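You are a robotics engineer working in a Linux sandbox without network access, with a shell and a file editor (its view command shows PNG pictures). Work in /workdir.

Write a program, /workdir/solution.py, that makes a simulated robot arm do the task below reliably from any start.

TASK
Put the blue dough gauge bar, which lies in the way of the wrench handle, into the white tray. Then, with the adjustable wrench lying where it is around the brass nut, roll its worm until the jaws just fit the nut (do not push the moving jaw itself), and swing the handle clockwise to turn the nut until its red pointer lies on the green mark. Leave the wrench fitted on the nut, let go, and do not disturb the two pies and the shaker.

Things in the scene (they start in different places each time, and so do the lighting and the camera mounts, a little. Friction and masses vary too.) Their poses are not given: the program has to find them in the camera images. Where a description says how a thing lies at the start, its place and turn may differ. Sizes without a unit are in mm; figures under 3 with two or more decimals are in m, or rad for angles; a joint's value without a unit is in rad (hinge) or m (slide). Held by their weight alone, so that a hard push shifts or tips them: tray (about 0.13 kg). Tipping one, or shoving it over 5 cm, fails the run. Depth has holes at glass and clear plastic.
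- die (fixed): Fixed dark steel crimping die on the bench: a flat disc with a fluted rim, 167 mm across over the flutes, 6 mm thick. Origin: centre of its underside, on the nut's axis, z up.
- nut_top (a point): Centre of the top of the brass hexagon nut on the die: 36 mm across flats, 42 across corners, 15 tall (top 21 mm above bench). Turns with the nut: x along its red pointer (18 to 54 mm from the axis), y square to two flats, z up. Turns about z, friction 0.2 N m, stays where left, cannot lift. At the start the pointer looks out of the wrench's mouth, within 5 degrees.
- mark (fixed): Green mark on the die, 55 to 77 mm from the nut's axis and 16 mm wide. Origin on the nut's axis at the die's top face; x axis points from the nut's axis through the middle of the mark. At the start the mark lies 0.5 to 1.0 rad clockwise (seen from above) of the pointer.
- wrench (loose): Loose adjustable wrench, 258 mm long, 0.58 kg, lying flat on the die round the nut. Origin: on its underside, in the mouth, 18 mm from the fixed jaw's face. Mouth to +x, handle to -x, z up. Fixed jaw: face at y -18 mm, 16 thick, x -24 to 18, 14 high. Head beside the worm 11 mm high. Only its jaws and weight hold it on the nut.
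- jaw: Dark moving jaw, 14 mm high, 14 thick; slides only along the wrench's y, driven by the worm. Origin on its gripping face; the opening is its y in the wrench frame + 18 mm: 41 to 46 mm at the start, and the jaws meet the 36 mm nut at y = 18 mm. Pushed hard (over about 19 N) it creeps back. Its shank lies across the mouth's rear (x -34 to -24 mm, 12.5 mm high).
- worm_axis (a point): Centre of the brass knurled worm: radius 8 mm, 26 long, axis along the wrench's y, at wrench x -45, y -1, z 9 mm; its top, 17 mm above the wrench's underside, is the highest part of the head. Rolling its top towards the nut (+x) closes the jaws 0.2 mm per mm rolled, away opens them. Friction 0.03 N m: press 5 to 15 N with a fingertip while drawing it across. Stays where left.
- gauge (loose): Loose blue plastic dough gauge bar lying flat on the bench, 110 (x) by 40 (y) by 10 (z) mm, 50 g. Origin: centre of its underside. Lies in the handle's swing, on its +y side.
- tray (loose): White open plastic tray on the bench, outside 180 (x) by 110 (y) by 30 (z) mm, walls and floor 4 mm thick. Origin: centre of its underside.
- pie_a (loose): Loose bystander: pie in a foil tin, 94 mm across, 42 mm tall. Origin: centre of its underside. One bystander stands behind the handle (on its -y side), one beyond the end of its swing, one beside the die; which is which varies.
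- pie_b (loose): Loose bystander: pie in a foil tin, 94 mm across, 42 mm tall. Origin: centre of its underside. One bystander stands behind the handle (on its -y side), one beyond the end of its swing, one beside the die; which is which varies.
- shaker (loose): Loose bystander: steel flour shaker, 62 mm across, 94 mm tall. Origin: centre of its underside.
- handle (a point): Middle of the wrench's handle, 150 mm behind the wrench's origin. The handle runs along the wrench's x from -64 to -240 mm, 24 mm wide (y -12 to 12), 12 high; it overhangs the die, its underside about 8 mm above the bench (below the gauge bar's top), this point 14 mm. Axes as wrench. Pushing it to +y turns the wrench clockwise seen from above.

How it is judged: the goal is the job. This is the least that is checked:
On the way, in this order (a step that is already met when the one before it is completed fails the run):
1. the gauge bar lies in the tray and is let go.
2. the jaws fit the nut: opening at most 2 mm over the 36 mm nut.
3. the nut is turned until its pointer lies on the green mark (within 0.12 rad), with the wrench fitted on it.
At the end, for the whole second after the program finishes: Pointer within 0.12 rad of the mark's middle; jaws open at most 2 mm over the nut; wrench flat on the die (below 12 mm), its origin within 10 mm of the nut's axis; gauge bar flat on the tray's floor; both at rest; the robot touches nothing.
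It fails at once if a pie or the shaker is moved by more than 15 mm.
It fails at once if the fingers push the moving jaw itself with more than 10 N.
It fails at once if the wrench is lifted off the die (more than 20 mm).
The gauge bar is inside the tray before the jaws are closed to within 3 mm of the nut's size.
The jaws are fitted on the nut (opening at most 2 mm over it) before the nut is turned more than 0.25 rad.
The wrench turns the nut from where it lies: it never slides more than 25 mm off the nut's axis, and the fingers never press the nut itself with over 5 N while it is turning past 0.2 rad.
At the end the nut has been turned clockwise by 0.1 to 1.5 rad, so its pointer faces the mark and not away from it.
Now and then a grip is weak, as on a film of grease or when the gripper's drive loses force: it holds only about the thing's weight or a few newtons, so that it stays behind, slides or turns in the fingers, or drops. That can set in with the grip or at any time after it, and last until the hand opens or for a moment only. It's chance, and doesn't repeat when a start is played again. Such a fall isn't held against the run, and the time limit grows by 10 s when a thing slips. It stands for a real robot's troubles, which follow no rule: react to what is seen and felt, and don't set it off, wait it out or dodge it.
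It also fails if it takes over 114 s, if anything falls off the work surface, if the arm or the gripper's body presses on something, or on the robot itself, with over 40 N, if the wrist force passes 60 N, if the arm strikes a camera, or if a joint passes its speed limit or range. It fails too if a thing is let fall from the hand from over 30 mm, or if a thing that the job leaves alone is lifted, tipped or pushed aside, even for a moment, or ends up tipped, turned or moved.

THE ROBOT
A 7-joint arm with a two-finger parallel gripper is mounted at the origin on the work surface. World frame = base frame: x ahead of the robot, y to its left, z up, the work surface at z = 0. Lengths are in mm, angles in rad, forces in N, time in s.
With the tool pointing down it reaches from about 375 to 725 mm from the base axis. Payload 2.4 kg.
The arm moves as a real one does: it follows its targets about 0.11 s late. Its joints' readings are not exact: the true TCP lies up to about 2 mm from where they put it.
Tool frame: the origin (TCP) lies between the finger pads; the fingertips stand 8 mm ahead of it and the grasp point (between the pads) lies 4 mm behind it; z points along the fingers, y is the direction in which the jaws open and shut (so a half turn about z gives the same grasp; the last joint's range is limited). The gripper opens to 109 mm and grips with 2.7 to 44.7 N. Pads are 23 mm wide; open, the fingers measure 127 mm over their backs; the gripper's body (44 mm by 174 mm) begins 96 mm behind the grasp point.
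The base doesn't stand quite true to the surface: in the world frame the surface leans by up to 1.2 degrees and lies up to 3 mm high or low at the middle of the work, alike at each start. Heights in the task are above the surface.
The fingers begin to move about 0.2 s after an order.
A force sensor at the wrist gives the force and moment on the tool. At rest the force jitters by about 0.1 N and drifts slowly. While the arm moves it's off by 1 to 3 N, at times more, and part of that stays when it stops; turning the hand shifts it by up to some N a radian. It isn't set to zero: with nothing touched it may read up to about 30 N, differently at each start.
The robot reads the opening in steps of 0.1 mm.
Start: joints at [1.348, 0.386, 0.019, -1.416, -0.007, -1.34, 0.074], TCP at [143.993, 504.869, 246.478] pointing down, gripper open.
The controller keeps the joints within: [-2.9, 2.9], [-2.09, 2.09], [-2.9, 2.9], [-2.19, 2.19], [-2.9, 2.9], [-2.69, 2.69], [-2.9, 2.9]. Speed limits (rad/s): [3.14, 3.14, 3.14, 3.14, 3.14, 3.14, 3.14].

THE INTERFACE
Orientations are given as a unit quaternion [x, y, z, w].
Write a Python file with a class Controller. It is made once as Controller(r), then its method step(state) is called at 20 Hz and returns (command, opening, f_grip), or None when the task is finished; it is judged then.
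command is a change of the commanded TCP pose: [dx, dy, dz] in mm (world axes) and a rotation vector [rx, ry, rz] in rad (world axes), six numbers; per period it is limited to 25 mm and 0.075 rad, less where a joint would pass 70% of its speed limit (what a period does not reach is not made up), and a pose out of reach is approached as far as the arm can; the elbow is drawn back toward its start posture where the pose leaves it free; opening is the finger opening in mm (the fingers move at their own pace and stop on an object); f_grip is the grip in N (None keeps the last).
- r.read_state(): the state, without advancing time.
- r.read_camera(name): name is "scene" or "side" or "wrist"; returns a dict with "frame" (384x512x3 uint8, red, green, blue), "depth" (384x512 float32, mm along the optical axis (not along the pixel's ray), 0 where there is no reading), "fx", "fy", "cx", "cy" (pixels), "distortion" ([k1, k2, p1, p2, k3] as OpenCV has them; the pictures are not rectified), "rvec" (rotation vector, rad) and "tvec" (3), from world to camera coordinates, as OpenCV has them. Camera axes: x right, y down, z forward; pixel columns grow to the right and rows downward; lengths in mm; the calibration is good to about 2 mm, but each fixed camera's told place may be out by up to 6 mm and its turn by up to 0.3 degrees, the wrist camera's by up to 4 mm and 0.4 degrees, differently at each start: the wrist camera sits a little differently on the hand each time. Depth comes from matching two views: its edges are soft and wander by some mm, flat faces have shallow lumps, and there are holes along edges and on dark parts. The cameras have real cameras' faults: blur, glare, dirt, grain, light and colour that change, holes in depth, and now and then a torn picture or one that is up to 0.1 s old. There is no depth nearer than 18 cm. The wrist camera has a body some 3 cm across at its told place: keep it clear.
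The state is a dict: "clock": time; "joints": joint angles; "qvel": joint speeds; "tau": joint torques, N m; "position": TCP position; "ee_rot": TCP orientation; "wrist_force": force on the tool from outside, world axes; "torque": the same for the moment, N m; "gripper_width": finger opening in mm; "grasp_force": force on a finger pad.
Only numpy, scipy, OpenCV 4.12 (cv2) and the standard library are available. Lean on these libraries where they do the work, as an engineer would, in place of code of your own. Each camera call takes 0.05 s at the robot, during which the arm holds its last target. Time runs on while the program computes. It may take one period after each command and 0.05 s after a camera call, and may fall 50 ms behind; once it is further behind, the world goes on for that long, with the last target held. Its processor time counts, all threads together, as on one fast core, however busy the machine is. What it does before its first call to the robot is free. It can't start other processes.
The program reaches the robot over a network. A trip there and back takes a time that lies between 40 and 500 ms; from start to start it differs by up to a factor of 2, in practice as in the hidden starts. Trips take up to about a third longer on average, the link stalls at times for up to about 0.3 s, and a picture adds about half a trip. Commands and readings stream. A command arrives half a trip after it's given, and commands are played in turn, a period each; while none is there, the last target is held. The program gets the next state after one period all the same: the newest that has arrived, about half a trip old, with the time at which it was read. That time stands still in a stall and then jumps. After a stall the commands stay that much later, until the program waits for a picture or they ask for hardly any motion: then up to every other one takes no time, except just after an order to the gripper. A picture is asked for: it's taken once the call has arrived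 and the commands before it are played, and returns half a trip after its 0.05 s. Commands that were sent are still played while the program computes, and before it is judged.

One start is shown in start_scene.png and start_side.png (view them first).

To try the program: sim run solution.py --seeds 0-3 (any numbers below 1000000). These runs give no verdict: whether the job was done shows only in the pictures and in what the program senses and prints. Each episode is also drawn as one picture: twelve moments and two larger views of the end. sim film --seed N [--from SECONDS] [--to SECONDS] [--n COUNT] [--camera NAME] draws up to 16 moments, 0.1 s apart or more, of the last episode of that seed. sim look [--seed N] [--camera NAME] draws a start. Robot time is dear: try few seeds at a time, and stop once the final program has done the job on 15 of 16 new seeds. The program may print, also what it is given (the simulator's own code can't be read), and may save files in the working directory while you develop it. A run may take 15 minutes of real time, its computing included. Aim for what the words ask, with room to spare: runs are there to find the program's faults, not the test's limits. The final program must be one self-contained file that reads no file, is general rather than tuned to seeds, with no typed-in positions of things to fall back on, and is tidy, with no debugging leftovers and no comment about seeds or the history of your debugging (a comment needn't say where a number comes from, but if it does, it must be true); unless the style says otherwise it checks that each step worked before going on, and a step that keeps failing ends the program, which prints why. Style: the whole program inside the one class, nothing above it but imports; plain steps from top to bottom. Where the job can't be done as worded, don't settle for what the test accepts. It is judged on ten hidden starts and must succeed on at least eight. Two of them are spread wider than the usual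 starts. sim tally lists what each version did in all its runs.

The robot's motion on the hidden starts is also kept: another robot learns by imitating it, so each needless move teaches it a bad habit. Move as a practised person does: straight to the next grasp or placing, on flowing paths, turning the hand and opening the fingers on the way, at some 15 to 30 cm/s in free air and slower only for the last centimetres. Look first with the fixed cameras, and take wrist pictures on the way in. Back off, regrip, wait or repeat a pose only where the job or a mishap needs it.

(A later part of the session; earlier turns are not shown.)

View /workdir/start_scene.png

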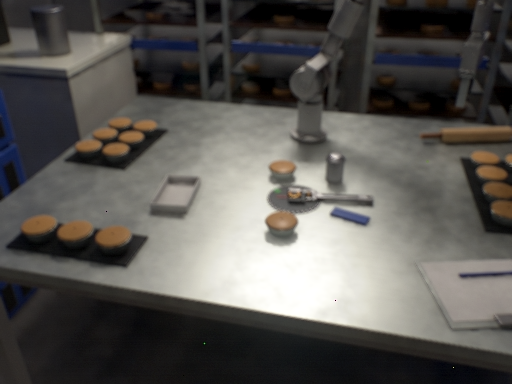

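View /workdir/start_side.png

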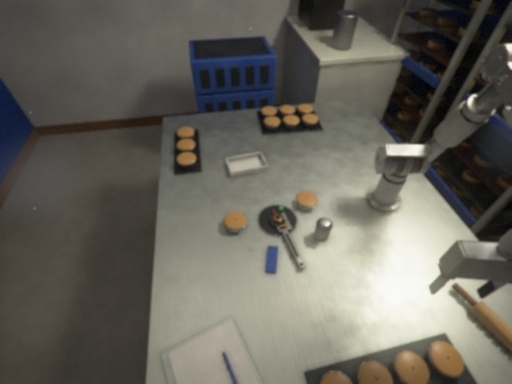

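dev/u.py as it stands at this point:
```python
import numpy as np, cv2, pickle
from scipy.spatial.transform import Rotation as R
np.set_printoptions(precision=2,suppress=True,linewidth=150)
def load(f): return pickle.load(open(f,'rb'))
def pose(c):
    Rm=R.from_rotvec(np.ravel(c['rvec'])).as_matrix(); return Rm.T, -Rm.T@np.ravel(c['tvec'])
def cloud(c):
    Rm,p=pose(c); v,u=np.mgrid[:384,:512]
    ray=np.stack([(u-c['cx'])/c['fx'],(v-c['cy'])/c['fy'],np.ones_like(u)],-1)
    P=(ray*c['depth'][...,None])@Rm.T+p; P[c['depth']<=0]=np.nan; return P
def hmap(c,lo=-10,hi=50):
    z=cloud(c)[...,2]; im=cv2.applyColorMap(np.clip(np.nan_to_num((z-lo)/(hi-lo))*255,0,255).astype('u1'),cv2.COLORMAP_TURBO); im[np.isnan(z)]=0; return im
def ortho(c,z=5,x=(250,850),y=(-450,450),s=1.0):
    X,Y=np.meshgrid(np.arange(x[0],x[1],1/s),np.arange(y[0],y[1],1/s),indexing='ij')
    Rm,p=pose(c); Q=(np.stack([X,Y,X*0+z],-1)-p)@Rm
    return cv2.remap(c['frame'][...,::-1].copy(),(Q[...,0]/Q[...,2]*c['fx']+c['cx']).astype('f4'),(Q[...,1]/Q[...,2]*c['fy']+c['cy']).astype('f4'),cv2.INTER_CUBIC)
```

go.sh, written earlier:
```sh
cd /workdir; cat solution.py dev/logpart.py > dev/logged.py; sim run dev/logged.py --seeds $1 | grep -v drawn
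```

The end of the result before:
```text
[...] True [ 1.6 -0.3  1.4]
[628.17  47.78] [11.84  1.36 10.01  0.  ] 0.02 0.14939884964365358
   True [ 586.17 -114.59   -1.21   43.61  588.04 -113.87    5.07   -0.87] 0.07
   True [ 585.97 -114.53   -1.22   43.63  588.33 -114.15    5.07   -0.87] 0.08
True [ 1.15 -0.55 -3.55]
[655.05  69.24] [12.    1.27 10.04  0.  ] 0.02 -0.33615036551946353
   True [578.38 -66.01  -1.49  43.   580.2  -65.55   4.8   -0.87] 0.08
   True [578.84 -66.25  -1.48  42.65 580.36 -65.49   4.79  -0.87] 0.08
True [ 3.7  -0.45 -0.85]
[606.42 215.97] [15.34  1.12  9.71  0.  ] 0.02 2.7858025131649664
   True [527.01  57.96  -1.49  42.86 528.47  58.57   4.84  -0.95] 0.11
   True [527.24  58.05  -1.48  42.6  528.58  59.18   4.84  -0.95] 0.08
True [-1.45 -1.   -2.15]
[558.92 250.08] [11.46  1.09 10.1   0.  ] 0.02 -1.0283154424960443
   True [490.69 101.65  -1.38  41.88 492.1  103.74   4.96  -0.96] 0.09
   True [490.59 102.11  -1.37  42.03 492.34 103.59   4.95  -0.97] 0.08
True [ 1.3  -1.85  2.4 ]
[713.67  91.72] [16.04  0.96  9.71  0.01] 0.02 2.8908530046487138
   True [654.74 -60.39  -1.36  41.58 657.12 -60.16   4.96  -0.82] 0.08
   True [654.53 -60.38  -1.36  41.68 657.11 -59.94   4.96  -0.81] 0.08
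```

```bash
cd /workdir; bash dev/go.sh 0-1; ls -t pics | head -3
```

```text
seed 0: ran (44.48 s, 0.78 s of it while the program computed)
  peaks (forces smoothed over 0.04 s; joint_speed as a share of its limit): {'wrist_N': 12.22, 'joint_speed': 0.52}
  printed:
    1.3 cal True [2.8, -1.4, 0.6] lag 0.65
    4.9 bar {'xy': [600.8, 123.7], 'z': 14.789, 'yaw': 0.985, 'height': 9.933, 'tilt': 0.005}
    9.8 tray True {'xy': [566.9, -236.7], 'yaw': 0.015} [2.9, 7.3] w 39.56
    13.3 bar {'xy': [568.0, -237.3], 'z': 14.833, 'yaw': 0.018, 'height': 13.97, 'tilt': 0.001}
    15.8 wrench True {'xy': [523.2, -18.9], 'yaw': -1.484, 'opening': 46.66, 'nut': [524.7, -17.7], 'pointer': 4.788, 'to_go': -0.688}
    18.7 weigh -21.184 h 27.206 cmd 27.0
    21.2 weigh -10.437 h 20.715 cmd 20.5
    26.9 wrench True {'xy': [523.3, -20.6], 'yaw': -1.498, 'opening': 44.492, 'nut': [525.2, -17.5], 'pointer': 4.775, 'to_go': -0.678}
    32.4 wrench True {'xy': [523.2, -20.9], 'yaw': -1.497, 'opening': 44.117, 'nut': [524.7, -17.5], 'pointer': 4.79, 'to_go': -0.685}
    37.7 wrench True {'xy': [523.2, -20.9], 'yaw': -1.499, 'opening': 43.562, 'nut': [524.9, -17.5], 'pointer': 4.785, 'to_go': -0.685}
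    42.9 wrench True {'xy': [523.1, -20.8], 'yaw': -1.5, 'opening': 43.107, 'nut': [525.3, -17.3], 'pointer': 4.775, 'to_go': -0.675}
    Stopped: the jaws stay 43.1 mm open
    log 66888093
seed 1: ran (38.19 s, 0.78 s of it while the program computed)
  peaks (forces smoothed over 0.04 s; joint_speed as a share of its limit): {'wrist_N': 12.53, 'joint_speed': 0.43}
  printed:
    0.8 cal True [2.6, 2.6, 0.0] lag 0.383
    4.0 bar {'xy': [543.5, 154.0], 'z': 13.686, 'yaw': 1.397, 'height': 9.71, 'tilt': 0.003}
    8.5 tray True {'xy': [620.7, -232.7], 'yaw': 0.059} [0.7, 7.3] w 39.56
    11.5 bar {'xy': [623.1, -234.0], 'z': 15.107, 'yaw': 0.067, 'height': 13.628, 'tilt': 0.003}
    13.7 wrench True {'xy': [548.4, -23.5], 'yaw': -1.026, 'opening': 42.753, 'nut': [550.3, -22.8], 'pointer': 5.275, 'to_go': -0.795}
    16.6 weigh -5.526 h 27.193 cmd 27.0
    19.1 weigh 7.248 h 20.926 cmd 20.5
    22.9 wrench True {'xy': [548.2, -27.9], 'yaw': -1.042, 'opening': 42.043, 'nut': [550.4, -23.0], 'pointer': 5.282, 'to_go': -0.802}
    27.5 wrench True {'xy': [548.0, -28.0], 'yaw': -1.049, 'opening': 42.388, 'nut': [550.9, -22.6], 'pointer': 5.268, 'to_go': -0.792}
    32.1 wrench True {'xy': [548.1, -27.9], 'yaw': -1.053, 'opening': 42.035, 'nut': [550.8, -22.5], 'pointer': 5.268, 'to_go': -0.787}
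    36.7 wrench True {'xy': [548.4, -28.0], 'yaw': -1.045, 'opening': 41.99, 'nut': [550.9, -22.8], 'pointer': 5.268, 'to_go': -0.792}
    Stopped: the jaws stay 42.0 mm open
    log 46910987
2 run
film_22_1.png
film_22_0.png
a.png
```

```bash
cd /workdir/dev; cat > tr.py <<'E'
from u import *
import sys
L=load(f'../data/r{sys.argv[1]}.pkl'); a,b=map(float,sys.argv[2:4]); k=int(sys.argv[4]) if len(sys.argv)>4 else 1
T=[t for t in L['trace'] if a<=t[0]['clock']<=b]; s0,p0,y0,_=T[0]; M=R.from_euler('z',y0).as_matrix()
for st,p,y,o in T[::k]: print('%.2f'%st['clock'],(p-p0)@M,(st['position']-p0)@M,'F',(st['wrist_force']-s0['wrist_force'])@M,'M',(st['torque']-s0['torque'])@M, round(st['gripper_width'],1),round(st['grasp_force'],1))
E
python3 tr.py 46910987 16.5 23; cd ..; sim film --seed 1 --from 18.9 --to 21 --n 12 --camera wrist
```

```text
16.53 [0. 0. 0.] [1.29 0.21 0.19] F [0. 0. 0.] M [0. 0. 0.] 0.5 0.0
16.57 [ 0.    0.   -0.14] [1.28 0.21 0.19] F [0.28 0.06 0.08] M [-0.01 -0.    0.  ] 0.5 0.0
16.60 [ 0.    0.   -0.64] [1.27 0.2  0.2 ] F [ 0.14 -0.16 -0.02] M [-0.01  0.    0.  ] 0.5 0.0
16.65 [ 0.   0.  -1.5] [1.29 0.22 0.21] F [ 0.17 -0.02  0.13] M [0.01 0.01 0.  ] 0.5 0.0
16.72 [ 0.   0.  -2.5] [1.28 0.19 0.2 ] F [-0.02  0.02  0.16] M [-0.    0.01 -0.  ] 0.5 0.0
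16.77 [ 0.   0.  -3.5] [1.28 0.2  0.19] F [ 0.17 -0.36  0.11] M [0. 0. 0.] 0.5 0.0
16.82 [ 0.   0.  -4.5] [1.27 0.2  0.21] F [ 0.02 -0.44  0.37] M [-0.    0.01  0.  ] 0.5 0.0
16.84 [ 0.    0.   -5.43] [1.27 0.22 0.2 ] F [ 0.23 -0.22 -0.03] M [-0.    0.02  0.  ] 0.5 0.0
16.89 [ 0.    0.   -6.11] [1.28 0.21 0.19] F [0.13 0.05 0.1 ] M [-0.    0.01  0.  ] 0.5 0.0
16.97 [ 0.    0.   -6.43] [1.31 0.23 0.05] F [ 0.33 -0.2   0.32] M [-0.  0. -0.] 0.5 0.0
17.02 [ 0.   0.  -6.5] [ 1.31  0.3  -0.19] F [ 0.1  -0.12  0.12] M [-0.    0.    0.01] 0.5 0.0
17.08 [ 0.   0.  -6.5] [ 1.39  0.5  -0.57] F [ 0.22 -0.33  0.2 ] M [-0.    0.01  0.  ] 0.5 0.0
17.11 [ 0.   0.  -6.5] [ 1.43  0.58 -0.74] F [ 0.12 -0.25  0.33] M [-0.  0.  0.] 0.5 0.0
17.13 [ 0.   0.  -6.5] [ 1.47  0.66 -0.92] F [-0.07 -0.32  0.28] M [-0.    0.    0.01] 0.5 0.0
17.18 [ 0.   0.  -6.5] [ 1.55  0.87 -1.4 ] F [-0.12 -0.1   0.31] M [-0.  0. -0.] 0.5 0.0
17.27 [ 0.   0.  -6.5] [ 1.49  0.76 -3.25] F [ 0.03 -0.29  0.36] M [0. 0. 0.] 0.5 0.0
17.33 [ 0.   0.  -6.5] [ 1.43  0.61 -4.36] F [ 0.09 -0.4  -0.35] M [-0.01  0.01  0.01] 0.5 0.0
17.38 [ 0.   0.  -6.5] [ 1.4   0.52 -4.92] F [ 0.21 -0.21 -0.26] M [0.   0.01 0.  ] 0.5 0.0
17.43 [ 0.   0.  -6.5] [ 1.36  0.45 -5.36] F [ 0.19 -0.13 -0.17] M [-0.    0.01  0.  ] 0.5 0.0
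17.48 [ 0.   0.  -6.5] [ 1.36  0.42 -5.62] F [-0.04  0.03  0.49] M [0.01 0.   0.  ] 0.5 0.1
17.52 [ 0.   0.  -6.5] [ 1.38  0.44 -5.68] F [0.12 0.01 1.26] M [-0.02  0.04  0.01] 0.5 0.6
17.52 [ 0.   0.  -6.5] [ 1.38  0.44 -5.68] F [0.12 0.01 1.26] M [-0.02  0.04  0.01] 0.5 0.6
17.62 [ 0.   0.  -6.5] [ 1.37  0.43 -5.77] F [-0.28 -0.07  2.8 ] M [ 0.    0.06 -0.  ] 0.5 1.3
17.64 [ 0.   0.  -6.5] [ 1.37  0.42 -5.79] F [-0.16 -0.03  3.08] M [ 0.    0.06 -0.01] 0.5 1.5
17.66 [ 0.   0.  -6.5] [ 1.39  0.45 -5.78] F [-0.23 -0.22  3.33] M [-0.01  0.06  0.  ] 0.5 1.7
17.71 [ 0.   0.  -6.5] [ 1.37  0.42 -5.84] F [-0.31 -0.02  4.21] M [0.01 0.07 0.01] 0.5 2.1
17.80 [ 0.   0.  -6.5] [ 1.41  0.42 -5.89] F [-0.62 -0.21  6.03] M [0.03 0.08 0.  ] 0.5 3.0
17.88 [ 0.   0.  -6.5] [ 1.4   0.43 -5.92] F [-0.38 -0.19  7.21] M [0.04 0.11 0.01] 0.5 3.5
17.93 [ 0.   0.  -6.5] [ 1.39  0.41 -5.97] F [-0.9   0.2   8.03] M [0.05 0.12 0.01] 0.5 3.9
17.98 [ 0.   0.  -6.5] [ 1.39  0.41 -5.99] F [-0.69  0.1   8.67] M [0.05 0.13 0.01] 0.5 4.3
18.02 [ 0.   0.  -6.5] [ 1.4   0.41 -6.  ] F [-0.66  0.21  9.29] M [0.06 0.13 0.  ] 0.5 4.5
18.07 [ 0.   0.  -6.5] [ 1.4   0.4  -6.02] F [-0.84  0.28 10.27] M [0.06 0.14 0.01] 0.5 4.9
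18.12 [ 0.   0.  -6.5] [ 1.39  0.43 -6.03] F [-0.72  0.15 10.71] M [0.07 0.14 0.  ] 0.5 5.2
18.18 [ 0.   0.  -6.5] [ 1.4   0.41 -6.05] F [-0.69  0.03 11.3 ] M [ 0.07  0.16 -0.  ] 0.5 5.5
18.20 [ 0.   0.  -6.5] [ 1.4   0.43 -6.05] F [-0.88  0.21 11.76] M [0.07 0.16 0.01] 0.5 5.7
18.25 [ 0.   0.  -6.5] [ 1.41  0.43 -6.08] F [-0.77  0.06 12.58] M [0.04 0.18 0.01] 0.5 6.1
18.32 [ 0.   0.  -6.5] [ 1.41  0.43 -6.09] F [-1.19 -0.32 12.91] M [-0.01  0.21  0.01] 0.5 6.3
18.38 [ 0.   0.  -6.5] [ 1.41  0.43 -6.08] F [-1.  -0.2 13. ] M [0.01 0.21 0.  ] 0.5 6.2
18.43 [ 0.   0.  -6.5] [ 1.41  0.43 -6.08] F [-1.18 -0.26 12.86] M [0.01 0.19 0.01] 0.5 6.2
18.44 [ 0.   0.  -6.5] [ 1.41  0.43 -6.08] F [-1.16 -0.07 12.97] M [0.01 0.2  0.  ] 0.5 6.2
18.49 [ 0.   0.  -6.5] [ 1.4   0.43 -6.09] F [-1.13 -0.16 12.77] M [0.03 0.2  0.  ] 0.5 6.2
18.57 [ 0.   0.  -6.5] [ 1.4   0.44 -6.08] F [-1.14  0.07 12.62] M [ 0.02  0.19 -0.  ] 0.5 6.2
18.62 [ 0.   0.  -6.5] [ 1.42  0.43 -6.08] F [-0.91 -0.25 12.57] M [0.03 0.19 0.01] 0.5 6.2
18.68 [ 0.   0.  -6.5] [ 1.39  0.44 -6.08] F [-1.05 -0.22 12.42] M [0.02 0.19 0.01] 0.5 6.2
18.72 [ 0.   0.  -6.5] [ 1.41  0.43 -6.08] F [-1.14  0.03 12.7 ] M [ 0.02  0.2  -0.  ] 0.5 6.2
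18.77 [ 0.   0.  -6.5] [ 1.41  0.45 -6.06] F [-1.21  0.21 12.83] M [0.02 0.2  0.01] 0.5 6.2
18.82 [ 0.   0.  -6.5] [ 1.41  0.43 -6.08] F [-0.89 -0.07 12.83] M [ 0.02  0.19 -0.  ] 0.5 6.2
18.88 [ 0.   0.  -6.5] [ 1.41  0.43 -6.07] F [-1.08 -0.34 12.58] M [0.02 0.2  0.01] 0.5 6.2
18.88 [ 0.   0.  -6.5] [ 1.4   0.44 -6.07] F [-1.01 -0.09 12.63] M [0.01 0.19 0.01] 0.5 6.2
18.93 [ 0.   0.  -6.5] [ 1.41  0.44 -6.07] F [-1.11 -0.22 12.91] M [0.02 0.2  0.  ] 0.5 6.2
19.03 [ 0.   0.  -6.5] [ 1.4   0.43 -6.08] F [-0.86 -0.39 12.9 ] M [0.02 0.18 0.01] 0.5 6.2
19.08 [ 0.    0.   -6.15] [ 1.42  0.43 -6.07] F [-1.12 -0.15 12.85] M [0.02 0.19 0.  ] 0.5 6.2
19.13 [ 0.    0.   -5.81] [ 1.4   0.44 -6.08] F [-1.04  0.08 12.79] M [0.03 0.19 0.  ] 0.5 6.2
19.18 [ 0.17  0.   -5.81] [ 1.4   0.44 -6.08] F [-1.08 -0.12 12.83] M [ 0.02  0.2  -0.  ] 0.5 6.2
19.23 [ 0.8   0.   -5.81] [ 1.41  0.44 -6.07] F [-0.96 -0.21 12.56] M [0.02 0.19 0.  ] 0.5 6.2
19.24 [ 1.87  0.   -5.81] [ 1.42  0.45 -6.06] F [-1.28  0.06 12.74] M [0.01 0.19 0.  ] 0.5 6.2
19.26 [ 3.12  0.   -5.81] [ 1.42  0.43 -6.08] F [-0.86 -0.38 12.61] M [ 0.02  0.2  -0.  ] 0.5 6.2
19.31 [ 4.37  0.   -5.81] [ 1.4   0.43 -6.08] F [-0.73 -0.06 12.82] M [0.02 0.19 0.01] 0.5 6.2
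19.42 [ 5.62  0.   -5.81] [ 1.4   0.43 -6.07] F [-0.9  -0.13 11.86] M [0.01 0.19 0.01] 0.5 5.9
19.47 [ 6.87  0.   -5.81] [ 1.41  0.43 -6.02] F [-0.69 -0.28 10.83] M [0.04 0.16 0.  ] 0.5 5.2
19.53 [ 8.12  0.   -5.81] [ 1.4   0.44 -6.  ] F [-0.66  0.13 10.24] M [0.05 0.17 0.01] 0.5 4.9
19.58 [ 9.37  0.   -5.81] [ 1.42  0.44 -6.02] F [-1.11  0.35 11.06] M [0.12 0.24 0.01] 0.5 5.4
19.61 [10.62  0.   -5.81] [ 1.43  0.42 -6.04] F [-1.58  0.38 11.74] M [ 0.16  0.32 -0.  ] 0.5 5.7
19.66 [11.71 -0.   -5.55] [ 1.47  0.39 -6.05] F [-2.47  0.59 12.65] M [0.26 0.51 0.  ] 0.5 6.1
19.73 [12.37 -0.   -4.6 ] [ 2.14  0.19 -5.93] F [-2.28  0.66  8.72] M [0.22 0.48 0.01] 0.5 4.2
19.77 [12.58  0.   -2.93] [ 3.13 -0.14 -5.85] F [-1.1   0.67  5.72] M [0.18 0.36 0.01] 0.5 2.9
19.82 [12.35  0.   -1.07] [ 4.49 -0.59 -5.82] F [-1.02  0.64  5.02] M [0.13 0.3  0.01] 0.5 2.4
19.87 [11.18  0.    0.35] [ 5.43 -0.85 -5.83] F [-1.29  0.69  4.9 ] M [0.2  0.46 0.01] 0.5 2.4
19.92 [8.56 0.   1.04] [ 5.56 -0.82 -5.86] F [-3.97  0.45  6.62] M [0.13 0.86 0.01] 0.5 3.2
19.95 [5.03 0.   1.14] [ 5.85 -0.81 -5.87] F [-4.24  0.22  6.82] M [0.08 0.89 0.02] 0.5 3.3
20.00 [ 1.99 -0.    0.77] [ 6.72 -0.84 -5.87] F [-4.41  0.14  6.56] M [0.07 0.92 0.02] 0.5 3.2
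20.07 [ 0.4  -0.   -0.13] [ 8.12 -0.92 -5.76] F [-3.54 -0.25  3.95] M [0.1  0.7  0.01] 0.5 1.8
20.12 [ 0.    0.   -1.48] [10.57 -1.24 -5.37] F [-0.08 -0.59  0.07] M [-0.03 -0.03  0.01] 0.5 0.0
20.18 [ 0.    0.   -2.98] [13.   -1.02 -4.71] F [0.02 0.4  0.6 ] M [ 0.03 -0.02  0.01] 0.5 0.0
20.23 [ 0.11 -0.   -4.35] [13.95 -2.1  -4.01] F [-0.33  0.43  0.29] M [-0.    0.01 -0.  ] 0.5 0.0
20.27 [ 0.56 -0.   -5.31] [14.43 -2.87 -2.76] F [ 0.73 -0.53  0.09] M [-0.08 -0.08  0.  ] 0.5 0.0
20.32 [ 1.46  0.   -5.73] [13.21 -1.81 -1.45] F [ 0.38 -0.51  0.09] M [-0.03 -0.01  0.01] 0.5 0.0
20.37 [ 2.64  0.   -5.81] [10.41 -0.83 -0.32] F [ 0.59 -0.15  0.6 ] M [0. 0. 0.] 0.5 0.0
20.43 [ 3.89  0.   -5.81] [ 6.52 -0.26 -0.1 ] F [ 0.18  0.69 -0.27] M [-0.01  0.01  0.  ] 0.5 0.0
20.48 [ 5.14  0.   -5.81] [ 3.12  0.6  -0.57] F [ 0.37 -0.11 -0.06] M [-0.01  0.01  0.  ] 0.5 0.0
20.53 [ 6.39  0.   -5.81] [ 0.54  1.47 -1.49] F [-0.35  0.19  0.12] M [ 0.02  0.04 -0.  ] 0.5 0.0
20.57 [ 7.64  0.   -5.81] [ 0.71  1.34 -1.77] F [ 0.43 -0.4   0.34] M [-0.02  0.    0.  ] 0.5 0.0
20.60 [ 8.89  0.   -5.81] [ 0.81  1.4  -2.09] F [-0.01 -0.29  0.04] M [ 0.   -0.    0.01] 0.5 0.0
20.65 [10.14  0.   -5.81] [ 0.86  1.64 -2.59] F [ 0.28 -0.16  0.1 ] M [-0.   -0.    0.01] 0.5 0.0
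20.72 [11.3   0.   -5.66] [ 1.43  1.49 -3.52] F [0.25 0.09 0.31] M [ 0.02  0.01 -0.01] 0.5 0.0
20.78 [12.13  0.   -4.99] [ 2.75  0.41 -4.48] F [ 0.42 -0.23  0.35] M [-0.01  0.    0.  ] 0.5 0.0
20.83 [12.51  0.   -3.59] [ 3.83 -0.3  -5.11] F [ 0.36 -0.51  0.2 ] M [-0.02  0.01 -0.  ] 0.5 0.0
20.88 [12.56  0.   -1.73] [ 5.   -0.38 -5.32] F [ 0.23 -0.78 -0.2 ] M [-0.01  0.01  0.01] 0.5 0.0
20.93 [11.95  0.   -0.04] [ 6.52 -0.26 -5.43] F [ 0.32 -0.16  0.19] M [-0.01  0.    0.  ] 0.5 0.0
20.97 [9.88 0.   0.93] [ 7.74 -0.21 -5.49] F [0.12 0.09 0.12] M [-0.01  0.01 -0.  ] 0.5 0.0
21.01 [ 6.41 -0.    1.19] [ 8.93 -0.15 -5.52] F [-0.18  0.13  0.21] M [-0.01  0.01  0.01] 0.5 0.0
21.02 [ 2.91 -0.    1.01] [ 9.39 -0.14 -5.54] F [0.05 0.07 0.17] M [0.   0.02 0.01] 0.5 0.0
21.07 [ 0.76 -0.    0.31] [10.73 -0.08 -5.54] F [ 0.05 -0.42  0.29] M [-0.    0.02 -0.  ] 0.5 0.0
21.18 [ 0.06 -0.   -0.92] [13.13 -0.22 -4.74] F [ 0.29 -0.2  -0.19] M [ 0.   -0.01  0.  ] 0.5 0.0
21.23 [ 0.   0.  -2.4] [13.62 -0.5  -4.28] F [-0.06 -0.13 -0.05] M [ 0. -0. -0.] 0.5 0.0
21.27 [ 0.04 -0.   -3.85] [13.73 -0.87 -3.75] F [-0.09  0.28 -0.21] M [0.01 0.01 0.  ] 0.5 0.0
21.32 [ 0.32 -0.   -5.02] [13.75 -1.23 -2.74] F [ 0.22 -0.52  0.05] M [ 0. -0.  0.] 0.5 0.0
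21.37 [ 1.05 -0.   -5.65] [13.8  -1.12 -1.17] F [ 0.33 -0.1   0.22] M [-0.03  0.01  0.01] 0.5 0.0
21.43 [ 2.16  0.   -5.81] [11.31 -0.65  0.36] F [0.7  0.12 0.69] M [ 0.02 -0.03  0.01] 0.5 0.0
21.48 [ 3.41  0.   -5.81] [ 8.   -0.15  0.49] F [ 0.57 -0.05  0.27] M [-0.03 -0.03  0.01] 0.5 0.0
21.52 [ 4.66  0.   -5.81] [3.94 0.82 0.12] F [-0.29 -0.32  0.23] M [0.01 0.03 0.  ] 0.5 0.0
21.56 [ 5.91  0.   -5.81] [ 1.45  1.66 -0.46] F [-1.89  0.67  0.16] M [0.1  0.2  0.01] 0.5 0.0
21.61 [ 7.16  0.   -5.81] [ 0.88  1.45 -1.14] F [ 0.2 -0.6  0.6] M [-0.01  0.   -0.  ] 0.5 0.0
21.68 [ 8.41  0.   -5.81] [ 0.8   1.66 -1.84] F [-0.01 -0.07  0.35] M [-0.01  0.02 -0.  ] 0.5 0.0
21.73 [ 9.66  0.   -5.81] [ 1.    1.77 -2.68] F [ 0.52 -0.23  0.6 ] M [-0.01  0.01  0.  ] 0.5 0.0
21.78 [10.89  0.   -5.76] [ 1.36  1.67 -3.45] F [0.09 0.24 0.14] M [ 0.01 -0.    0.  ] 0.5 0.0
21.82 [11.89  0.   -5.37] [ 2.04  1.03 -4.1 ] F [0.02 0.05 0.65] M [-0.01  0.01 -0.  ] 0.5 0.0
21.88 [12.44  0.   -4.26] [ 3.09  0.16 -4.82] F [ 0.32 -0.31  0.2 ] M [-0.02  0.02  0.  ] 0.5 0.0
21.90 [12.59  0.   -2.49] [ 3.7  -0.21 -5.11] F [-0.05 -0.47  0.27] M [-0.03  0.01 -0.  ] 0.5 0.0
21.95 [12.36  0.02 -0.03] [ 5.1  -0.36 -5.38] F [ 0.06 -0.05 -0.07] M [-0.02  0.02  0.  ] 0.5 0.0
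22.02 [11.42  0.1   3.88] [ 7.11 -0.21 -5.48] F [-0.11 -0.19 -0.12] M [-0.    0.01  0.01] 0.5 0.0
22.07 [9.56 0.27 9.62] [ 8.55 -0.14 -5.55] F [0.31 0.47 0.27] M [0.   0.02 0.02] 0.5 0.0
22.10 [ 7.18  0.48 16.45] [ 9.45 -0.09 -5.56] F [-0.17  0.2   0.41] M [-0.    0.04  0.  ] 0.5 0.1
22.15 [ 4.72  0.7  23.36] [10.81 -0.05 -5.53] F [-0.13  0.01  0.19] M [-0.    0.02  0.01] 0.5 0.0
22.21 [ 2.7   0.88 29.05] [12.28 -0.09 -5.26] F [ 0.21  0.17 -0.07] M [-0.   -0.    0.01] 0.5 0.0
22.28 [ 1.59  0.97 32.19] [13.49 -0.35 -4.49] F [0.3  0.12 0.27] M [ 0.01 -0.01  0.  ] 0.5 0.0
22.33 [ 1.29  1.   33.02] [13.73 -0.86 -3.79] F [ 0.11  0.02 -0.1 ] M [ 0.01 -0.    0.01] 0.5 0.0
22.38 [ 1.29  1.   33.02] [13.74 -1.35 -2.11] F [ 0.45 -0.44 -0.38] M [ 0. -0.  0.] 0.5 0.0
22.43 [ 1.29  1.   33.02] [13.75 -1.78  1.6 ] F [ 0.64  0.1  -0.75] M [0.01 0.   0.  ] 0.5 0.0
22.48 [ 1.29  1.   33.02] [13.56 -2.21  7.05] F [ 1.32 -0.14 -0.14] M [-0.03 -0.08  0.  ] 0.5 0.0
22.52 [ 1.29  1.   33.02] [11.29 -1.48 13.66] F [ 0.4  -0.41  0.22] M [-0.    0.01  0.01] 0.5 0.0
22.57 [ 1.32  0.98 32.75] [ 8.42 -0.35 20.53] F [-0.19  0.72  0.65] M [-0.    0.    0.01] 0.5 0.0
picture: /workdir/pics/part_0_1.png
```

```bash
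cd /workdir; cat > dev/exp1.py <<'E'

B2=Controller
class Controller(B2):
    def run(s):
        s.survey()
        yaw=s.hand_yaw(s.wrench.yaw,s.wrench.xy); s.opening,s.grip=0.,40.
        yield from s.travel(s.on_wrench(-50,0),yaw,70.)
        yield from s.inspect_wrench()
        H=lambda t:s.wait_for(lambda:False,t)
        for d,v,wait in[(2,10,2),(2,20,0),(3.5,20,0),(5,20,0)]:
            a,b=(s.on_wrench(-45+x,-1) for x in(-8,8)); z=s.at(a,21.3)[2]
            yield from s.move((np.r_[a,z+6],yaw,100)); yield from H(.6)
            s.say('start',d,v)
            yield from s.move((np.r_[a,z-d],yaw,15),blend=.2); yield from H(wait)
            yield from s.move((np.r_[b,z-d],yaw,v),blend=.2); yield from H(.8)
            yield from s.move((np.r_[b,z+8],yaw,50),(np.r_[a,z+20],yaw,100))
            yield from s.inspect_wrench()
E
cat solution.py dev/logpart.py dev/exp1.py > dev/x.py; sim run dev/x.py --seeds 1-1
```

```text
seed 1: ran (29.41 s, 0.8 s of it while the program computed)
  peaks (forces smoothed over 0.04 s; joint_speed as a share of its limit): {'wrist_N': 45.95, 'joint_speed': 0.17}
  printed:
    0.8 cal True [2.6, 2.6, -0.2] lag 0.4
    4.5 wrench True {'xy': [548.2, -23.5], 'yaw': -1.024, 'opening': 42.911, 'nut': [550.2, -23.0], 'pointer': 5.28, 'to_go': -0.8}
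    5.9 start 2 10
    12.5 wrench True {'xy': [549.5, -27.1], 'yaw': -1.046, 'opening': 40.591, 'nut': [550.6, -22.8], 'pointer': 5.278, 'to_go': -0.797}
    13.6 start 2 20
    17.5 wrench True {'xy': [550.9, -26.4], 'yaw': -1.032, 'opening': 37.772, 'nut': [550.5, -22.6], 'pointer': 5.278, 'to_go': -0.792}
    18.7 start 3.5 20
    22.6 wrench True {'xy': [552.3, -25.5], 'yaw': -1.017, 'opening': 36.004, 'nut': [550.3, -22.8], 'pointer': 5.282, 'to_go': -0.797}
    23.7 start 5 20
    27.9 wrench True {'xy': [552.4, -25.3], 'yaw': -1.009, 'opening': 35.442, 'nut': [550.2, -23.0], 'pointer': 5.288, 'to_go': -0.803}
    log 46910987
seed 1 drawn, picture: /workdir/pics/film_23_1.png
1 run
```

```bash
cd /workdir/dev; sed -i "s/,'M',(st\['torque'\]-s0\['torque'\])@M//" tr.py; python3 tr.py 46910987 5.9 11.6 2; echo; python3 tr.py 46910987 13.6 16.6 2; echo;  python3 tr.py 46910987 18.7 21.8 2; echo; python3 tr.py 46910987 23.7 27 2
```

```text
5.93 [0. 0. 0.] [ 1.16 -0.2  -0.49] F [0. 0. 0.] 0.5 0.0
6.04 [ 0.   0.  -1.4] [ 1.24 -0.01  0.03] F [ 0.03 -0.05  0.17] 0.5 0.0
6.12 [ 0.   0.  -2.9] [1.25 0.05 0.26] F [-0.24  0.05  0.09] 0.5 0.0
6.23 [ 0.   0.  -4.4] [1.26 0.15 0.46] F [-0.19  0.12 -0.12] 0.5 0.0
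6.33 [ 0.   0.  -5.9] [1.32 0.21 0.05] F [-0.58 -0.08 -0.04] 0.5 0.0
6.43 [ 0.    0.   -7.17] [ 1.28  0.21 -1.09] F [-0.4   0.47  0.33] 0.5 0.0
6.53 [ 0.    0.   -7.52] [ 1.32  0.31 -2.15] F [0.3  0.08 0.04] 0.5 0.0
6.64 [ 0.    0.   -7.52] [ 1.37  0.46 -3.39] F [-0.08 -0.06  0.17] 0.5 0.0
6.72 [ 0.    0.   -7.52] [ 1.43  0.56 -4.21] F [ 0.16 -0.13  0.49] 0.5 0.0
6.83 [ 0.    0.   -7.52] [ 1.46  0.68 -5.24] F [-0.14  0.03 -0.2 ] 0.5 0.0
6.94 [ 0.    0.   -7.52] [ 1.49  0.68 -5.82] F [-0.77  0.37  5.28] 0.5 2.7
7.04 [ 0.    0.   -7.52] [ 1.48  0.65 -6.01] F [-1.17  0.44 10.83] 0.5 5.4
7.12 [ 0.    0.   -7.52] [ 1.49  0.69 -6.05] F [-1.64 -0.   14.07] 0.5 6.8
7.22 [ 0.    0.   -7.52] [ 1.51  0.69 -6.06] F [-1.52 -0.18 14.08] 0.5 7.0
7.31 [ 0.    0.   -7.52] [ 1.52  0.7  -6.04] F [-1.79 -0.08 14.46] 0.5 7.0
7.45 [ 0.    0.   -7.52] [ 1.5   0.7  -6.06] F [-1.51 -0.15 14.1 ] 0.5 7.0
7.54 [ 0.    0.   -7.52] [ 1.5   0.7  -6.06] F [-1.58 -0.36 14.1 ] 0.5 7.0
7.62 [ 0.    0.   -7.52] [ 1.51  0.7  -6.05] F [-1.78  0.02 14.12] 0.5 7.0
7.67 [ 0.    0.   -7.52] [ 1.51  0.71 -6.05] F [-1.71 -0.28 14.21] 0.5 7.0
7.83 [ 0.    0.   -7.52] [ 1.51  0.71 -6.04] F [-1.76 -0.08 14.33] 0.5 7.0
7.94 [ 0.    0.   -7.52] [ 1.5   0.7  -6.04] F [-1.58 -0.25 14.23] 0.5 7.1
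8.03 [ 0.    0.   -7.52] [ 1.5   0.73 -6.03] F [-1.9  -0.41 14.12] 0.5 7.1
8.12 [ 0.    0.   -7.52] [ 1.51  0.71 -6.04] F [-1.49 -0.1  14.29] 0.5 7.1
8.24 [ 0.    0.   -7.52] [ 1.51  0.72 -6.03] F [-1.65 -0.49 14.37] 0.5 7.1
8.32 [ 0.    0.   -7.52] [ 1.49  0.73 -6.03] F [-1.73 -0.52 14.19] 0.5 7.1
8.43 [ 0.    0.   -7.52] [ 1.5   0.74 -6.02] F [-1.53 -0.54 14.24] 0.5 7.1
8.53 [ 0.    0.   -7.52] [ 1.49  0.73 -6.02] F [-1.73 -0.29 14.21] 0.5 7.1
8.63 [ 0.32 -0.01 -7.52] [ 1.5   0.75 -6.01] F [-1.76 -0.45 14.49] 0.5 7.1
8.74 [ 1.25 -0.02 -7.52] [ 1.5   0.75 -6.02] F [-1.62 -0.33 14.42] 0.5 7.1
8.84 [ 2.25 -0.04 -7.52] [ 1.49  0.75 -6.01] F [-1.68 -0.27 14.47] 0.5 7.1
8.93 [ 3.25 -0.05 -7.52] [ 1.49  0.75 -6.02] F [-1.69 -0.46 14.34] 0.5 7.1
9.03 [ 4.25 -0.07 -7.52] [ 1.53  0.76 -6.02] F [-2.   -0.53 15.02] 0.5 7.5
9.15 [ 5.25 -0.09 -7.52] [ 1.57  0.75 -6.06] F [-3.64 -0.36 17.23] 0.5 8.5
9.22 [ 6.25 -0.1  -7.52] [ 1.64  0.74 -6.08] F [-4.08 -0.23 18.21] 0.5 9.0
9.32 [ 7.25 -0.12 -7.52] [ 2.38  0.74 -6.08] F [-4.18 -0.07 18.14] 0.5 8.9
9.45 [ 8.25 -0.13 -7.52] [ 3.63  0.7  -6.04] F [-3.7   0.09 16.27] 0.5 8.0
9.54 [ 9.25 -0.15 -7.52] [ 4.54  0.62 -6.01] F [-3.49  0.49 14.76] 0.5 7.4
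9.65 [10.25 -0.17 -7.52] [ 5.54  0.54 -5.97] F [-3.2   0.47 13.52] 0.5 6.7
9.75 [11.25 -0.18 -7.52] [ 5.81  0.52 -5.96] F [-4.18  0.36 13.82] 0.5 6.7
9.84 [12.25 -0.2  -7.52] [ 6.49  0.49 -5.92] F [-4.19  0.35 12.59] 0.5 6.1
9.93 [13.25 -0.21 -7.52] [ 7.12  0.46 -5.89] F [-4.36  0.36 11.16] 0.5 5.5
10.03 [14.25 -0.23 -7.52] [ 7.97  0.44 -5.86] F [-4.17  0.65 10.02] 0.5 5.0
10.15 [15.25 -0.25 -7.52] [ 9.05  0.39 -5.86] F [-4.21  0.65 10.29] 0.5 5.0
10.24 [15.93 -0.26 -7.52] [ 9.94  0.36 -5.87] F [-4.16  0.69 10.35] 0.5 5.0
10.34 [16.   -0.26 -7.52] [10.9   0.35 -5.88] F [-4.05  0.8  10.07] 0.5 5.0
10.38 [16.   -0.26 -7.52] [11.32  0.32 -5.88] F [-4.04  0.69 10.15] 0.5 5.0
10.54 [16.   -0.26 -7.52] [12.88  0.28 -5.88] F [-4.19  0.43 10.04] 0.5 5.0
10.63 [16.   -0.26 -7.52] [13.59  0.25 -5.89] F [-4.15  0.72  9.82] 0.5 5.0
10.75 [16.   -0.26 -7.52] [13.87  0.24 -5.91] F [-4.27  0.75 10.91] 0.5 5.4
10.83 [16.   -0.26 -7.52] [13.99  0.26 -5.93] F [-4.02  0.38 11.5 ] 0.5 5.9
10.94 [16.   -0.26 -7.52] [14.15  0.24 -5.96] F [-4.29  0.3  13.12] 0.5 6.4
11.03 [16.   -0.26 -7.52] [14.26  0.26 -5.98] F [-4.33  0.29 13.88] 0.5 6.9
11.12 [16.   -0.26 -7.52] [14.37  0.24 -6.01] F [-4.24  0.23 14.62] 0.5 7.3
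11.19 [16.   -0.26 -7.03] [14.48  0.24 -6.02] F [-4.41  0.01 15.28] 0.5 7.6
11.32 [16.   -0.26 -4.53] [14.64  0.25 -6.05] F [-4.3  -0.09 16.55] 0.5 8.2
11.43 [15.21 -0.25  0.08] [14.78  0.25 -6.06] F [-4.28 -0.01 17.19] 0.5 8.6
11.50 [11.21 -0.18  5.58] [14.86  0.25 -6.09] F [-4.29 -0.38 17.84] 0.5 9.0
11.60 [ 4.79 -0.08 10.88] [14.91  0.24 -6.05] F [-4.13 -0.11 16.5 ] 0.5 8.2

13.64 [0. 0. 0.] [1.31 0.24 0.48] F [0. 0. 0.] 0.5 0.0
13.74 [ 0.    0.   -1.02] [1.29 0.23 0.41] F [0.25 0.08 0.25] 0.5 0.0
13.89 [ 0.    0.   -2.52] [1.27 0.21 0.32] F [ 0.1   0.11 -0.14] 0.5 0.0
14.00 [-0.    0.   -4.02] [1.28 0.2  0.26] F [0.03 0.15 0.15] 0.5 0.0
14.11 [-0.    0.   -5.52] [ 1.31  0.24 -0.09] F [ 0.11 -0.07  0.34] 0.5 0.0
14.22 [-0.    0.   -6.99] [ 1.27  0.21 -1.41] F [ 0.16 -0.07 -0.06] 0.5 0.0
14.31 [-0.    0.   -7.83] [ 1.28  0.16 -2.77] F [0.01 0.06 0.2 ] 0.5 0.0
14.42 [ 0.14 -0.01 -7.9 ] [ 1.26  0.16 -4.41] F [-0.15 -0.35 -0.28] 0.5 0.0
14.48 [ 1.5  -0.06 -7.9 ] [ 1.27  0.18 -5.41] F [-0.45 -0.19 -0.28] 0.5 0.0
14.57 [ 3.5  -0.14 -7.9 ] [ 1.28  0.16 -6.22] F [-0.61 -0.48  4.55] 0.5 2.2
14.69 [ 5.5  -0.21 -7.9 ] [ 1.29  0.16 -6.32] F [-0.53 -0.15  7.27] 0.5 3.7
14.79 [ 7.49 -0.29 -7.9 ] [ 1.32  0.16 -6.36] F [-1.28  0.04  9.17] 0.5 4.6
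14.87 [ 9.49 -0.37 -7.9 ] [ 1.37  0.14 -6.43] F [-3.13  0.1  11.44] 0.5 5.7
15.01 [11.49 -0.45 -7.9 ] [ 2.46  0.13 -6.43] F [-3.99 -0.3  12.67] 0.5 6.2
15.10 [13.49 -0.52 -7.9 ] [ 4.01  0.07 -6.45] F [-3.93 -0.5  12.71] 0.5 6.3
15.18 [15.35 -0.6  -7.9 ] [ 5.59  0.   -6.47] F [-4.18 -0.26 12.28] 0.5 6.3
15.32 [15.99 -0.62 -7.9 ] [ 7.41  0.04 -6.47] F [-4.76  0.25 12.11] 0.5 6.3
15.41 [15.99 -0.62 -7.9 ] [ 8.95  0.16 -6.45] F [-4.47  0.28 12.47] 0.5 6.2
15.48 [15.99 -0.62 -7.9 ] [10.31  0.27 -6.47] F [-4.52  0.25 12.41] 0.5 6.2
15.60 [15.99 -0.62 -7.9 ] [12.34  0.45 -6.46] F [-4.63  0.43 12.01] 0.5 6.1
15.68 [15.99 -0.62 -7.9 ] [13.12  0.5  -6.47] F [-4.74  0.59 12.1 ] 0.5 6.0
15.79 [15.99 -0.62 -7.9 ] [13.38  0.51 -6.47] F [-4.68  0.78 12.09] 0.5 6.0
15.92 [15.99 -0.62 -7.9 ] [13.35  0.53 -6.49] F [-4.97  0.82 12.39] 0.5 6.2
16.00 [15.99 -0.62 -7.9 ] [13.37  0.53 -6.49] F [-4.8   0.46 12.35] 0.5 6.3
16.12 [15.99 -0.62 -7.9 ] [13.42  0.51 -6.51] F [-4.91  0.52 12.58] 0.5 6.4
16.22 [15.99 -0.62 -7.8 ] [13.45  0.55 -6.49] F [-4.59  0.41 13.01] 0.5 6.5
16.24 [15.99 -0.62 -6.46] [13.45  0.53 -6.51] F [-4.99  0.34 13.24] 0.5 6.5
16.40 [15.84 -0.62 -2.79] [13.48  0.54 -6.51] F [-4.64  0.5  13.17] 0.5 6.6
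16.52 [13.7  -0.53  2.39] [13.5   0.55 -6.52] F [-4.88  0.35 13.24] 0.5 6.7
16.58 [ 7.99 -0.31  8.01] [13.51  0.54 -6.49] F [-4.6   0.69 12.54] 0.5 6.3

18.71 [0. 0. 0.] [1.4  0.15 0.8 ] F [0. 0. 0.] 0.5 0.0
18.82 [ 0.   0.  -1.4] [1.34 0.17 0.73] F [-0.14  0.04 -0.01] 0.5 0.0
18.88 [ 0.   0.  -2.9] [1.34 0.18 0.72] F [-0.1   0.22 -0.01] 0.5 0.0
19.02 [ 0.   0.  -4.4] [1.32 0.21 0.59] F [-0.19 -0.02  0.39] 0.5 0.0
19.12 [ 0.   0.  -5.9] [ 1.32  0.2  -0.15] F [-0.04 -0.36 -0.23] 0.5 0.0
19.22 [ 0.   0.  -7.4] [ 1.29  0.18 -1.41] F [0.12 0.14 0.11] 0.5 0.0
19.25 [ 0.    0.   -8.67] [ 1.28  0.16 -1.9 ] F [0.23 0.26 0.52] 0.5 0.0
19.42 [ 0.    0.   -9.02] [ 1.29  0.17 -4.4 ] F [-0.03  0.31 -0.1 ] 0.5 0.0
19.52 [ 0.64 -0.02 -9.02] [ 1.3   0.14 -5.74] F [-0.1  -0.08  2.34] 0.5 1.4
19.60 [ 2.5  -0.06 -9.02] [ 1.28  0.13 -5.96] F [-0.79  0.23  8.01] 0.5 3.9
19.73 [ 4.5  -0.11 -9.02] [ 1.3   0.16 -6.14] F [-2.5  -1.33 14.38] 0.5 7.2
19.82 [ 6.5  -0.16 -9.02] [ 1.32  0.19 -6.17] F [-2.91 -1.46 16.04] 0.5 8.0
19.91 [ 8.5  -0.21 -9.02] [ 1.42  0.16 -6.23] F [-4.31 -1.33 18.87] 0.5 9.5
19.99 [10.5  -0.26 -9.02] [ 2.41  0.19 -6.24] F [-4.5  -1.29 18.84] 0.5 9.5
20.11 [12.5  -0.31 -9.02] [ 4.27  0.41 -6.22] F [-5.06 -0.85 18.76] 0.5 9.4
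20.22 [14.5  -0.36 -9.02] [ 5.9   0.61 -6.22] F [-5.51 -0.56 18.9 ] 0.5 9.4
20.31 [15.86 -0.39 -9.02] [ 7.43  0.83 -6.22] F [-5.2  -0.42 18.41] 0.5 9.3
20.42 [16.   -0.4  -9.02] [ 9.41  1.06 -6.22] F [-5.32  0.38 18.2 ] 0.5 9.2
20.52 [16.   -0.4  -9.02] [10.57  1.18 -6.25] F [-7.22  0.15 19.89] 0.5 9.9
20.59 [16.   -0.4  -9.02] [10.82  1.17 -6.28] F [-8.3  -0.38 21.16] 0.5 10.5
20.71 [16.   -0.4  -9.02] [11.    1.18 -6.31] F [-9.47 -0.43 21.74] 0.5 10.9
20.82 [16.   -0.4  -9.02] [10.99  1.21 -6.3 ] F [-9.7  -0.69 22.1 ] 0.5 10.9
20.92 [16.   -0.4  -9.02] [11.01  1.22 -6.29] F [-9.66 -0.95 21.9 ] 0.5 10.9
21.01 [16.   -0.4  -9.02] [11.01  1.22 -6.29] F [-9.53 -0.99 21.9 ] 0.5 11.0
21.07 [16.   -0.4  -9.02] [11.01  1.2  -6.29] F [-9.69 -0.77 22.19] 0.5 11.0
21.23 [16.   -0.4  -9.02] [11.01  1.2  -6.32] F [-9.48 -0.95 21.97] 0.5 11.0
21.31 [16.   -0.4  -8.53] [11.02  1.2  -6.29] F [-9.3  -0.99 22.35] 0.5 11.0
21.43 [16.   -0.4  -6.03] [11.01  1.22 -6.3 ] F [-9.4  -0.8  22.36] 0.5 11.1
21.52 [15.59 -0.39 -1.47] [10.99  1.2  -6.31] F [-9.49 -1.02 22.39] 0.5 11.1
21.60 [12.7  -0.31  3.89] [11.01  1.2  -6.31] F [-9.42 -1.02 22.16] 0.5 11.1
21.72 [ 6.72 -0.17  9.39] [10.99  1.2  -6.23] F [-8.62 -0.17 18.9 ] 0.5 9.4

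23.73 [0. 0. 0.] [1.61 0.04 0.51] F [0. 0. 0.] 0.5 0.0
23.84 [ 0.    0.   -1.02] [1.61 0.04 0.43] F [ 0.16 -0.15  0.07] 0.5 0.0
23.94 [ 0.    0.   -2.52] [ 1.6  -0.01  0.38] F [0.25 0.34 0.02] 0.5 0.0
24.02 [ 0.    0.   -4.02] [1.6  0.02 0.36] F [0.04 0.17 0.09] 0.5 0.0
24.14 [ 0.    0.   -5.52] [1.64 0.09 0.08] F [-0.19  0.06  0.08] 0.5 0.0
24.24 [ 0.    0.   -7.02] [ 1.54  0.06 -1.03] F [ 0.23 -0.26  0.26] 0.5 0.0
24.30 [ 0.    0.   -8.52] [ 1.48  0.07 -1.88] F [0.39 0.1  0.52] 0.5 0.0
24.41 [ 0.    0.   -9.99] [ 1.36  0.12 -3.52] F [ 0.01 -0.04 -0.08] 0.5 0.0
24.55 [  0.     0.   -10.83] [ 1.32  0.14 -5.66] F [ 0.17  0.12 -0.14] 0.5 0.0
24.63 [  0.14  -0.   -10.9 ] [ 1.32  0.14 -6.24] F [-0.41  0.02  5.09] 0.5 2.4
24.73 [  1.5   -0.01 -10.9 ] [ 1.35  0.15 -6.47] F [-1.43 -0.36 12.25] 0.5 6.1
24.84 [  3.5   -0.03 -10.9 ] [ 1.37  0.22 -6.64] F [-3.2  -2.64 20.06] 0.5 9.9
24.95 [  5.5   -0.05 -10.9 ] [ 1.38  0.23 -6.74] F [-3.87 -3.51 23.16] 0.5 11.5
25.00 [  7.5   -0.07 -10.9 ] [ 1.39  0.24 -6.73] F [-3.7  -3.49 23.89] 0.5 11.9
25.15 [  9.5   -0.09 -10.9 ] [ 1.57  0.21 -6.8 ] F [-6.03 -3.23 27.28] 0.5 13.5
25.21 [ 11.5   -0.11 -10.9 ] [ 1.7   0.21 -6.81] F [-7.34 -3.4  28.36] 0.5 14.0
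25.35 [ 13.5   -0.13 -10.9 ] [ 1.95  0.24 -6.85] F [-10.42  -4.23  30.78] 0.5 15.3
25.43 [ 15.36  -0.15 -10.9 ] [ 2.12  0.27 -6.84] F [-12.62  -4.47  32.46] 0.5 16.0
25.55 [ 16.    -0.15 -10.9 ] [ 2.36  0.29 -6.87] F [-15.03  -5.07  34.23] 0.5 17.2
25.62 [ 16.    -0.15 -10.9 ] [ 2.51  0.31 -6.88] F [-16.66  -5.39  35.97] 0.5 17.9
25.71 [ 16.    -0.15 -10.9 ] [ 2.68  0.32 -6.88] F [-18.53  -5.49  37.6 ] 0.5 18.7
25.80 [ 16.    -0.15 -10.9 ] [ 2.83  0.35 -6.91] F [-20.57  -6.19  39.32] 0.5 19.4
25.93 [ 16.    -0.15 -10.9 ] [ 2.94  0.35 -6.92] F [-21.45  -6.19  40.23] 0.5 19.9
26.04 [ 16.    -0.15 -10.9 ] [ 2.93  0.35 -6.91] F [-21.33  -6.76  40.18] 0.5 19.8
26.12 [ 16.    -0.15 -10.9 ] [ 2.92  0.36 -6.91] F [-21.6   -6.4   40.11] 0.5 19.8
26.23 [ 16.    -0.15 -10.9 ] [ 2.92  0.36 -6.92] F [-21.    -6.66  40.13] 0.5 19.8
26.35 [ 16.    -0.15 -10.9 ] [ 2.92  0.37 -6.91] F [-21.24  -6.68  40.24] 0.5 19.8
26.43 [ 16.    -0.15 -10.8 ] [ 2.93  0.37 -6.9 ] F [-21.39  -6.81  40.13] 0.5 19.8
26.51 [16.   -0.15 -9.46] [ 2.94  0.35 -6.9 ] F [-21.6   -6.81  40.19] 0.5 19.8
26.65 [16.   -0.15 -5.8 ] [ 2.94  0.36 -6.91] F [-21.32  -6.76  40.3 ] 0.5 19.8
26.73 [15.34 -0.15 -0.81] [ 2.95  0.36 -6.91] F [-21.37  -6.78  40.12] 0.5 19.8
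26.80 [11.71 -0.11  4.64] [ 2.92  0.36 -6.9 ] F [-21.09  -6.82  39.43] 0.5 19.4
26.94 [ 5.43 -0.05 10.01] [ 2.97  0.34 -6.73] F [-19.43  -4.89  30.95] 0.5 15.2
```

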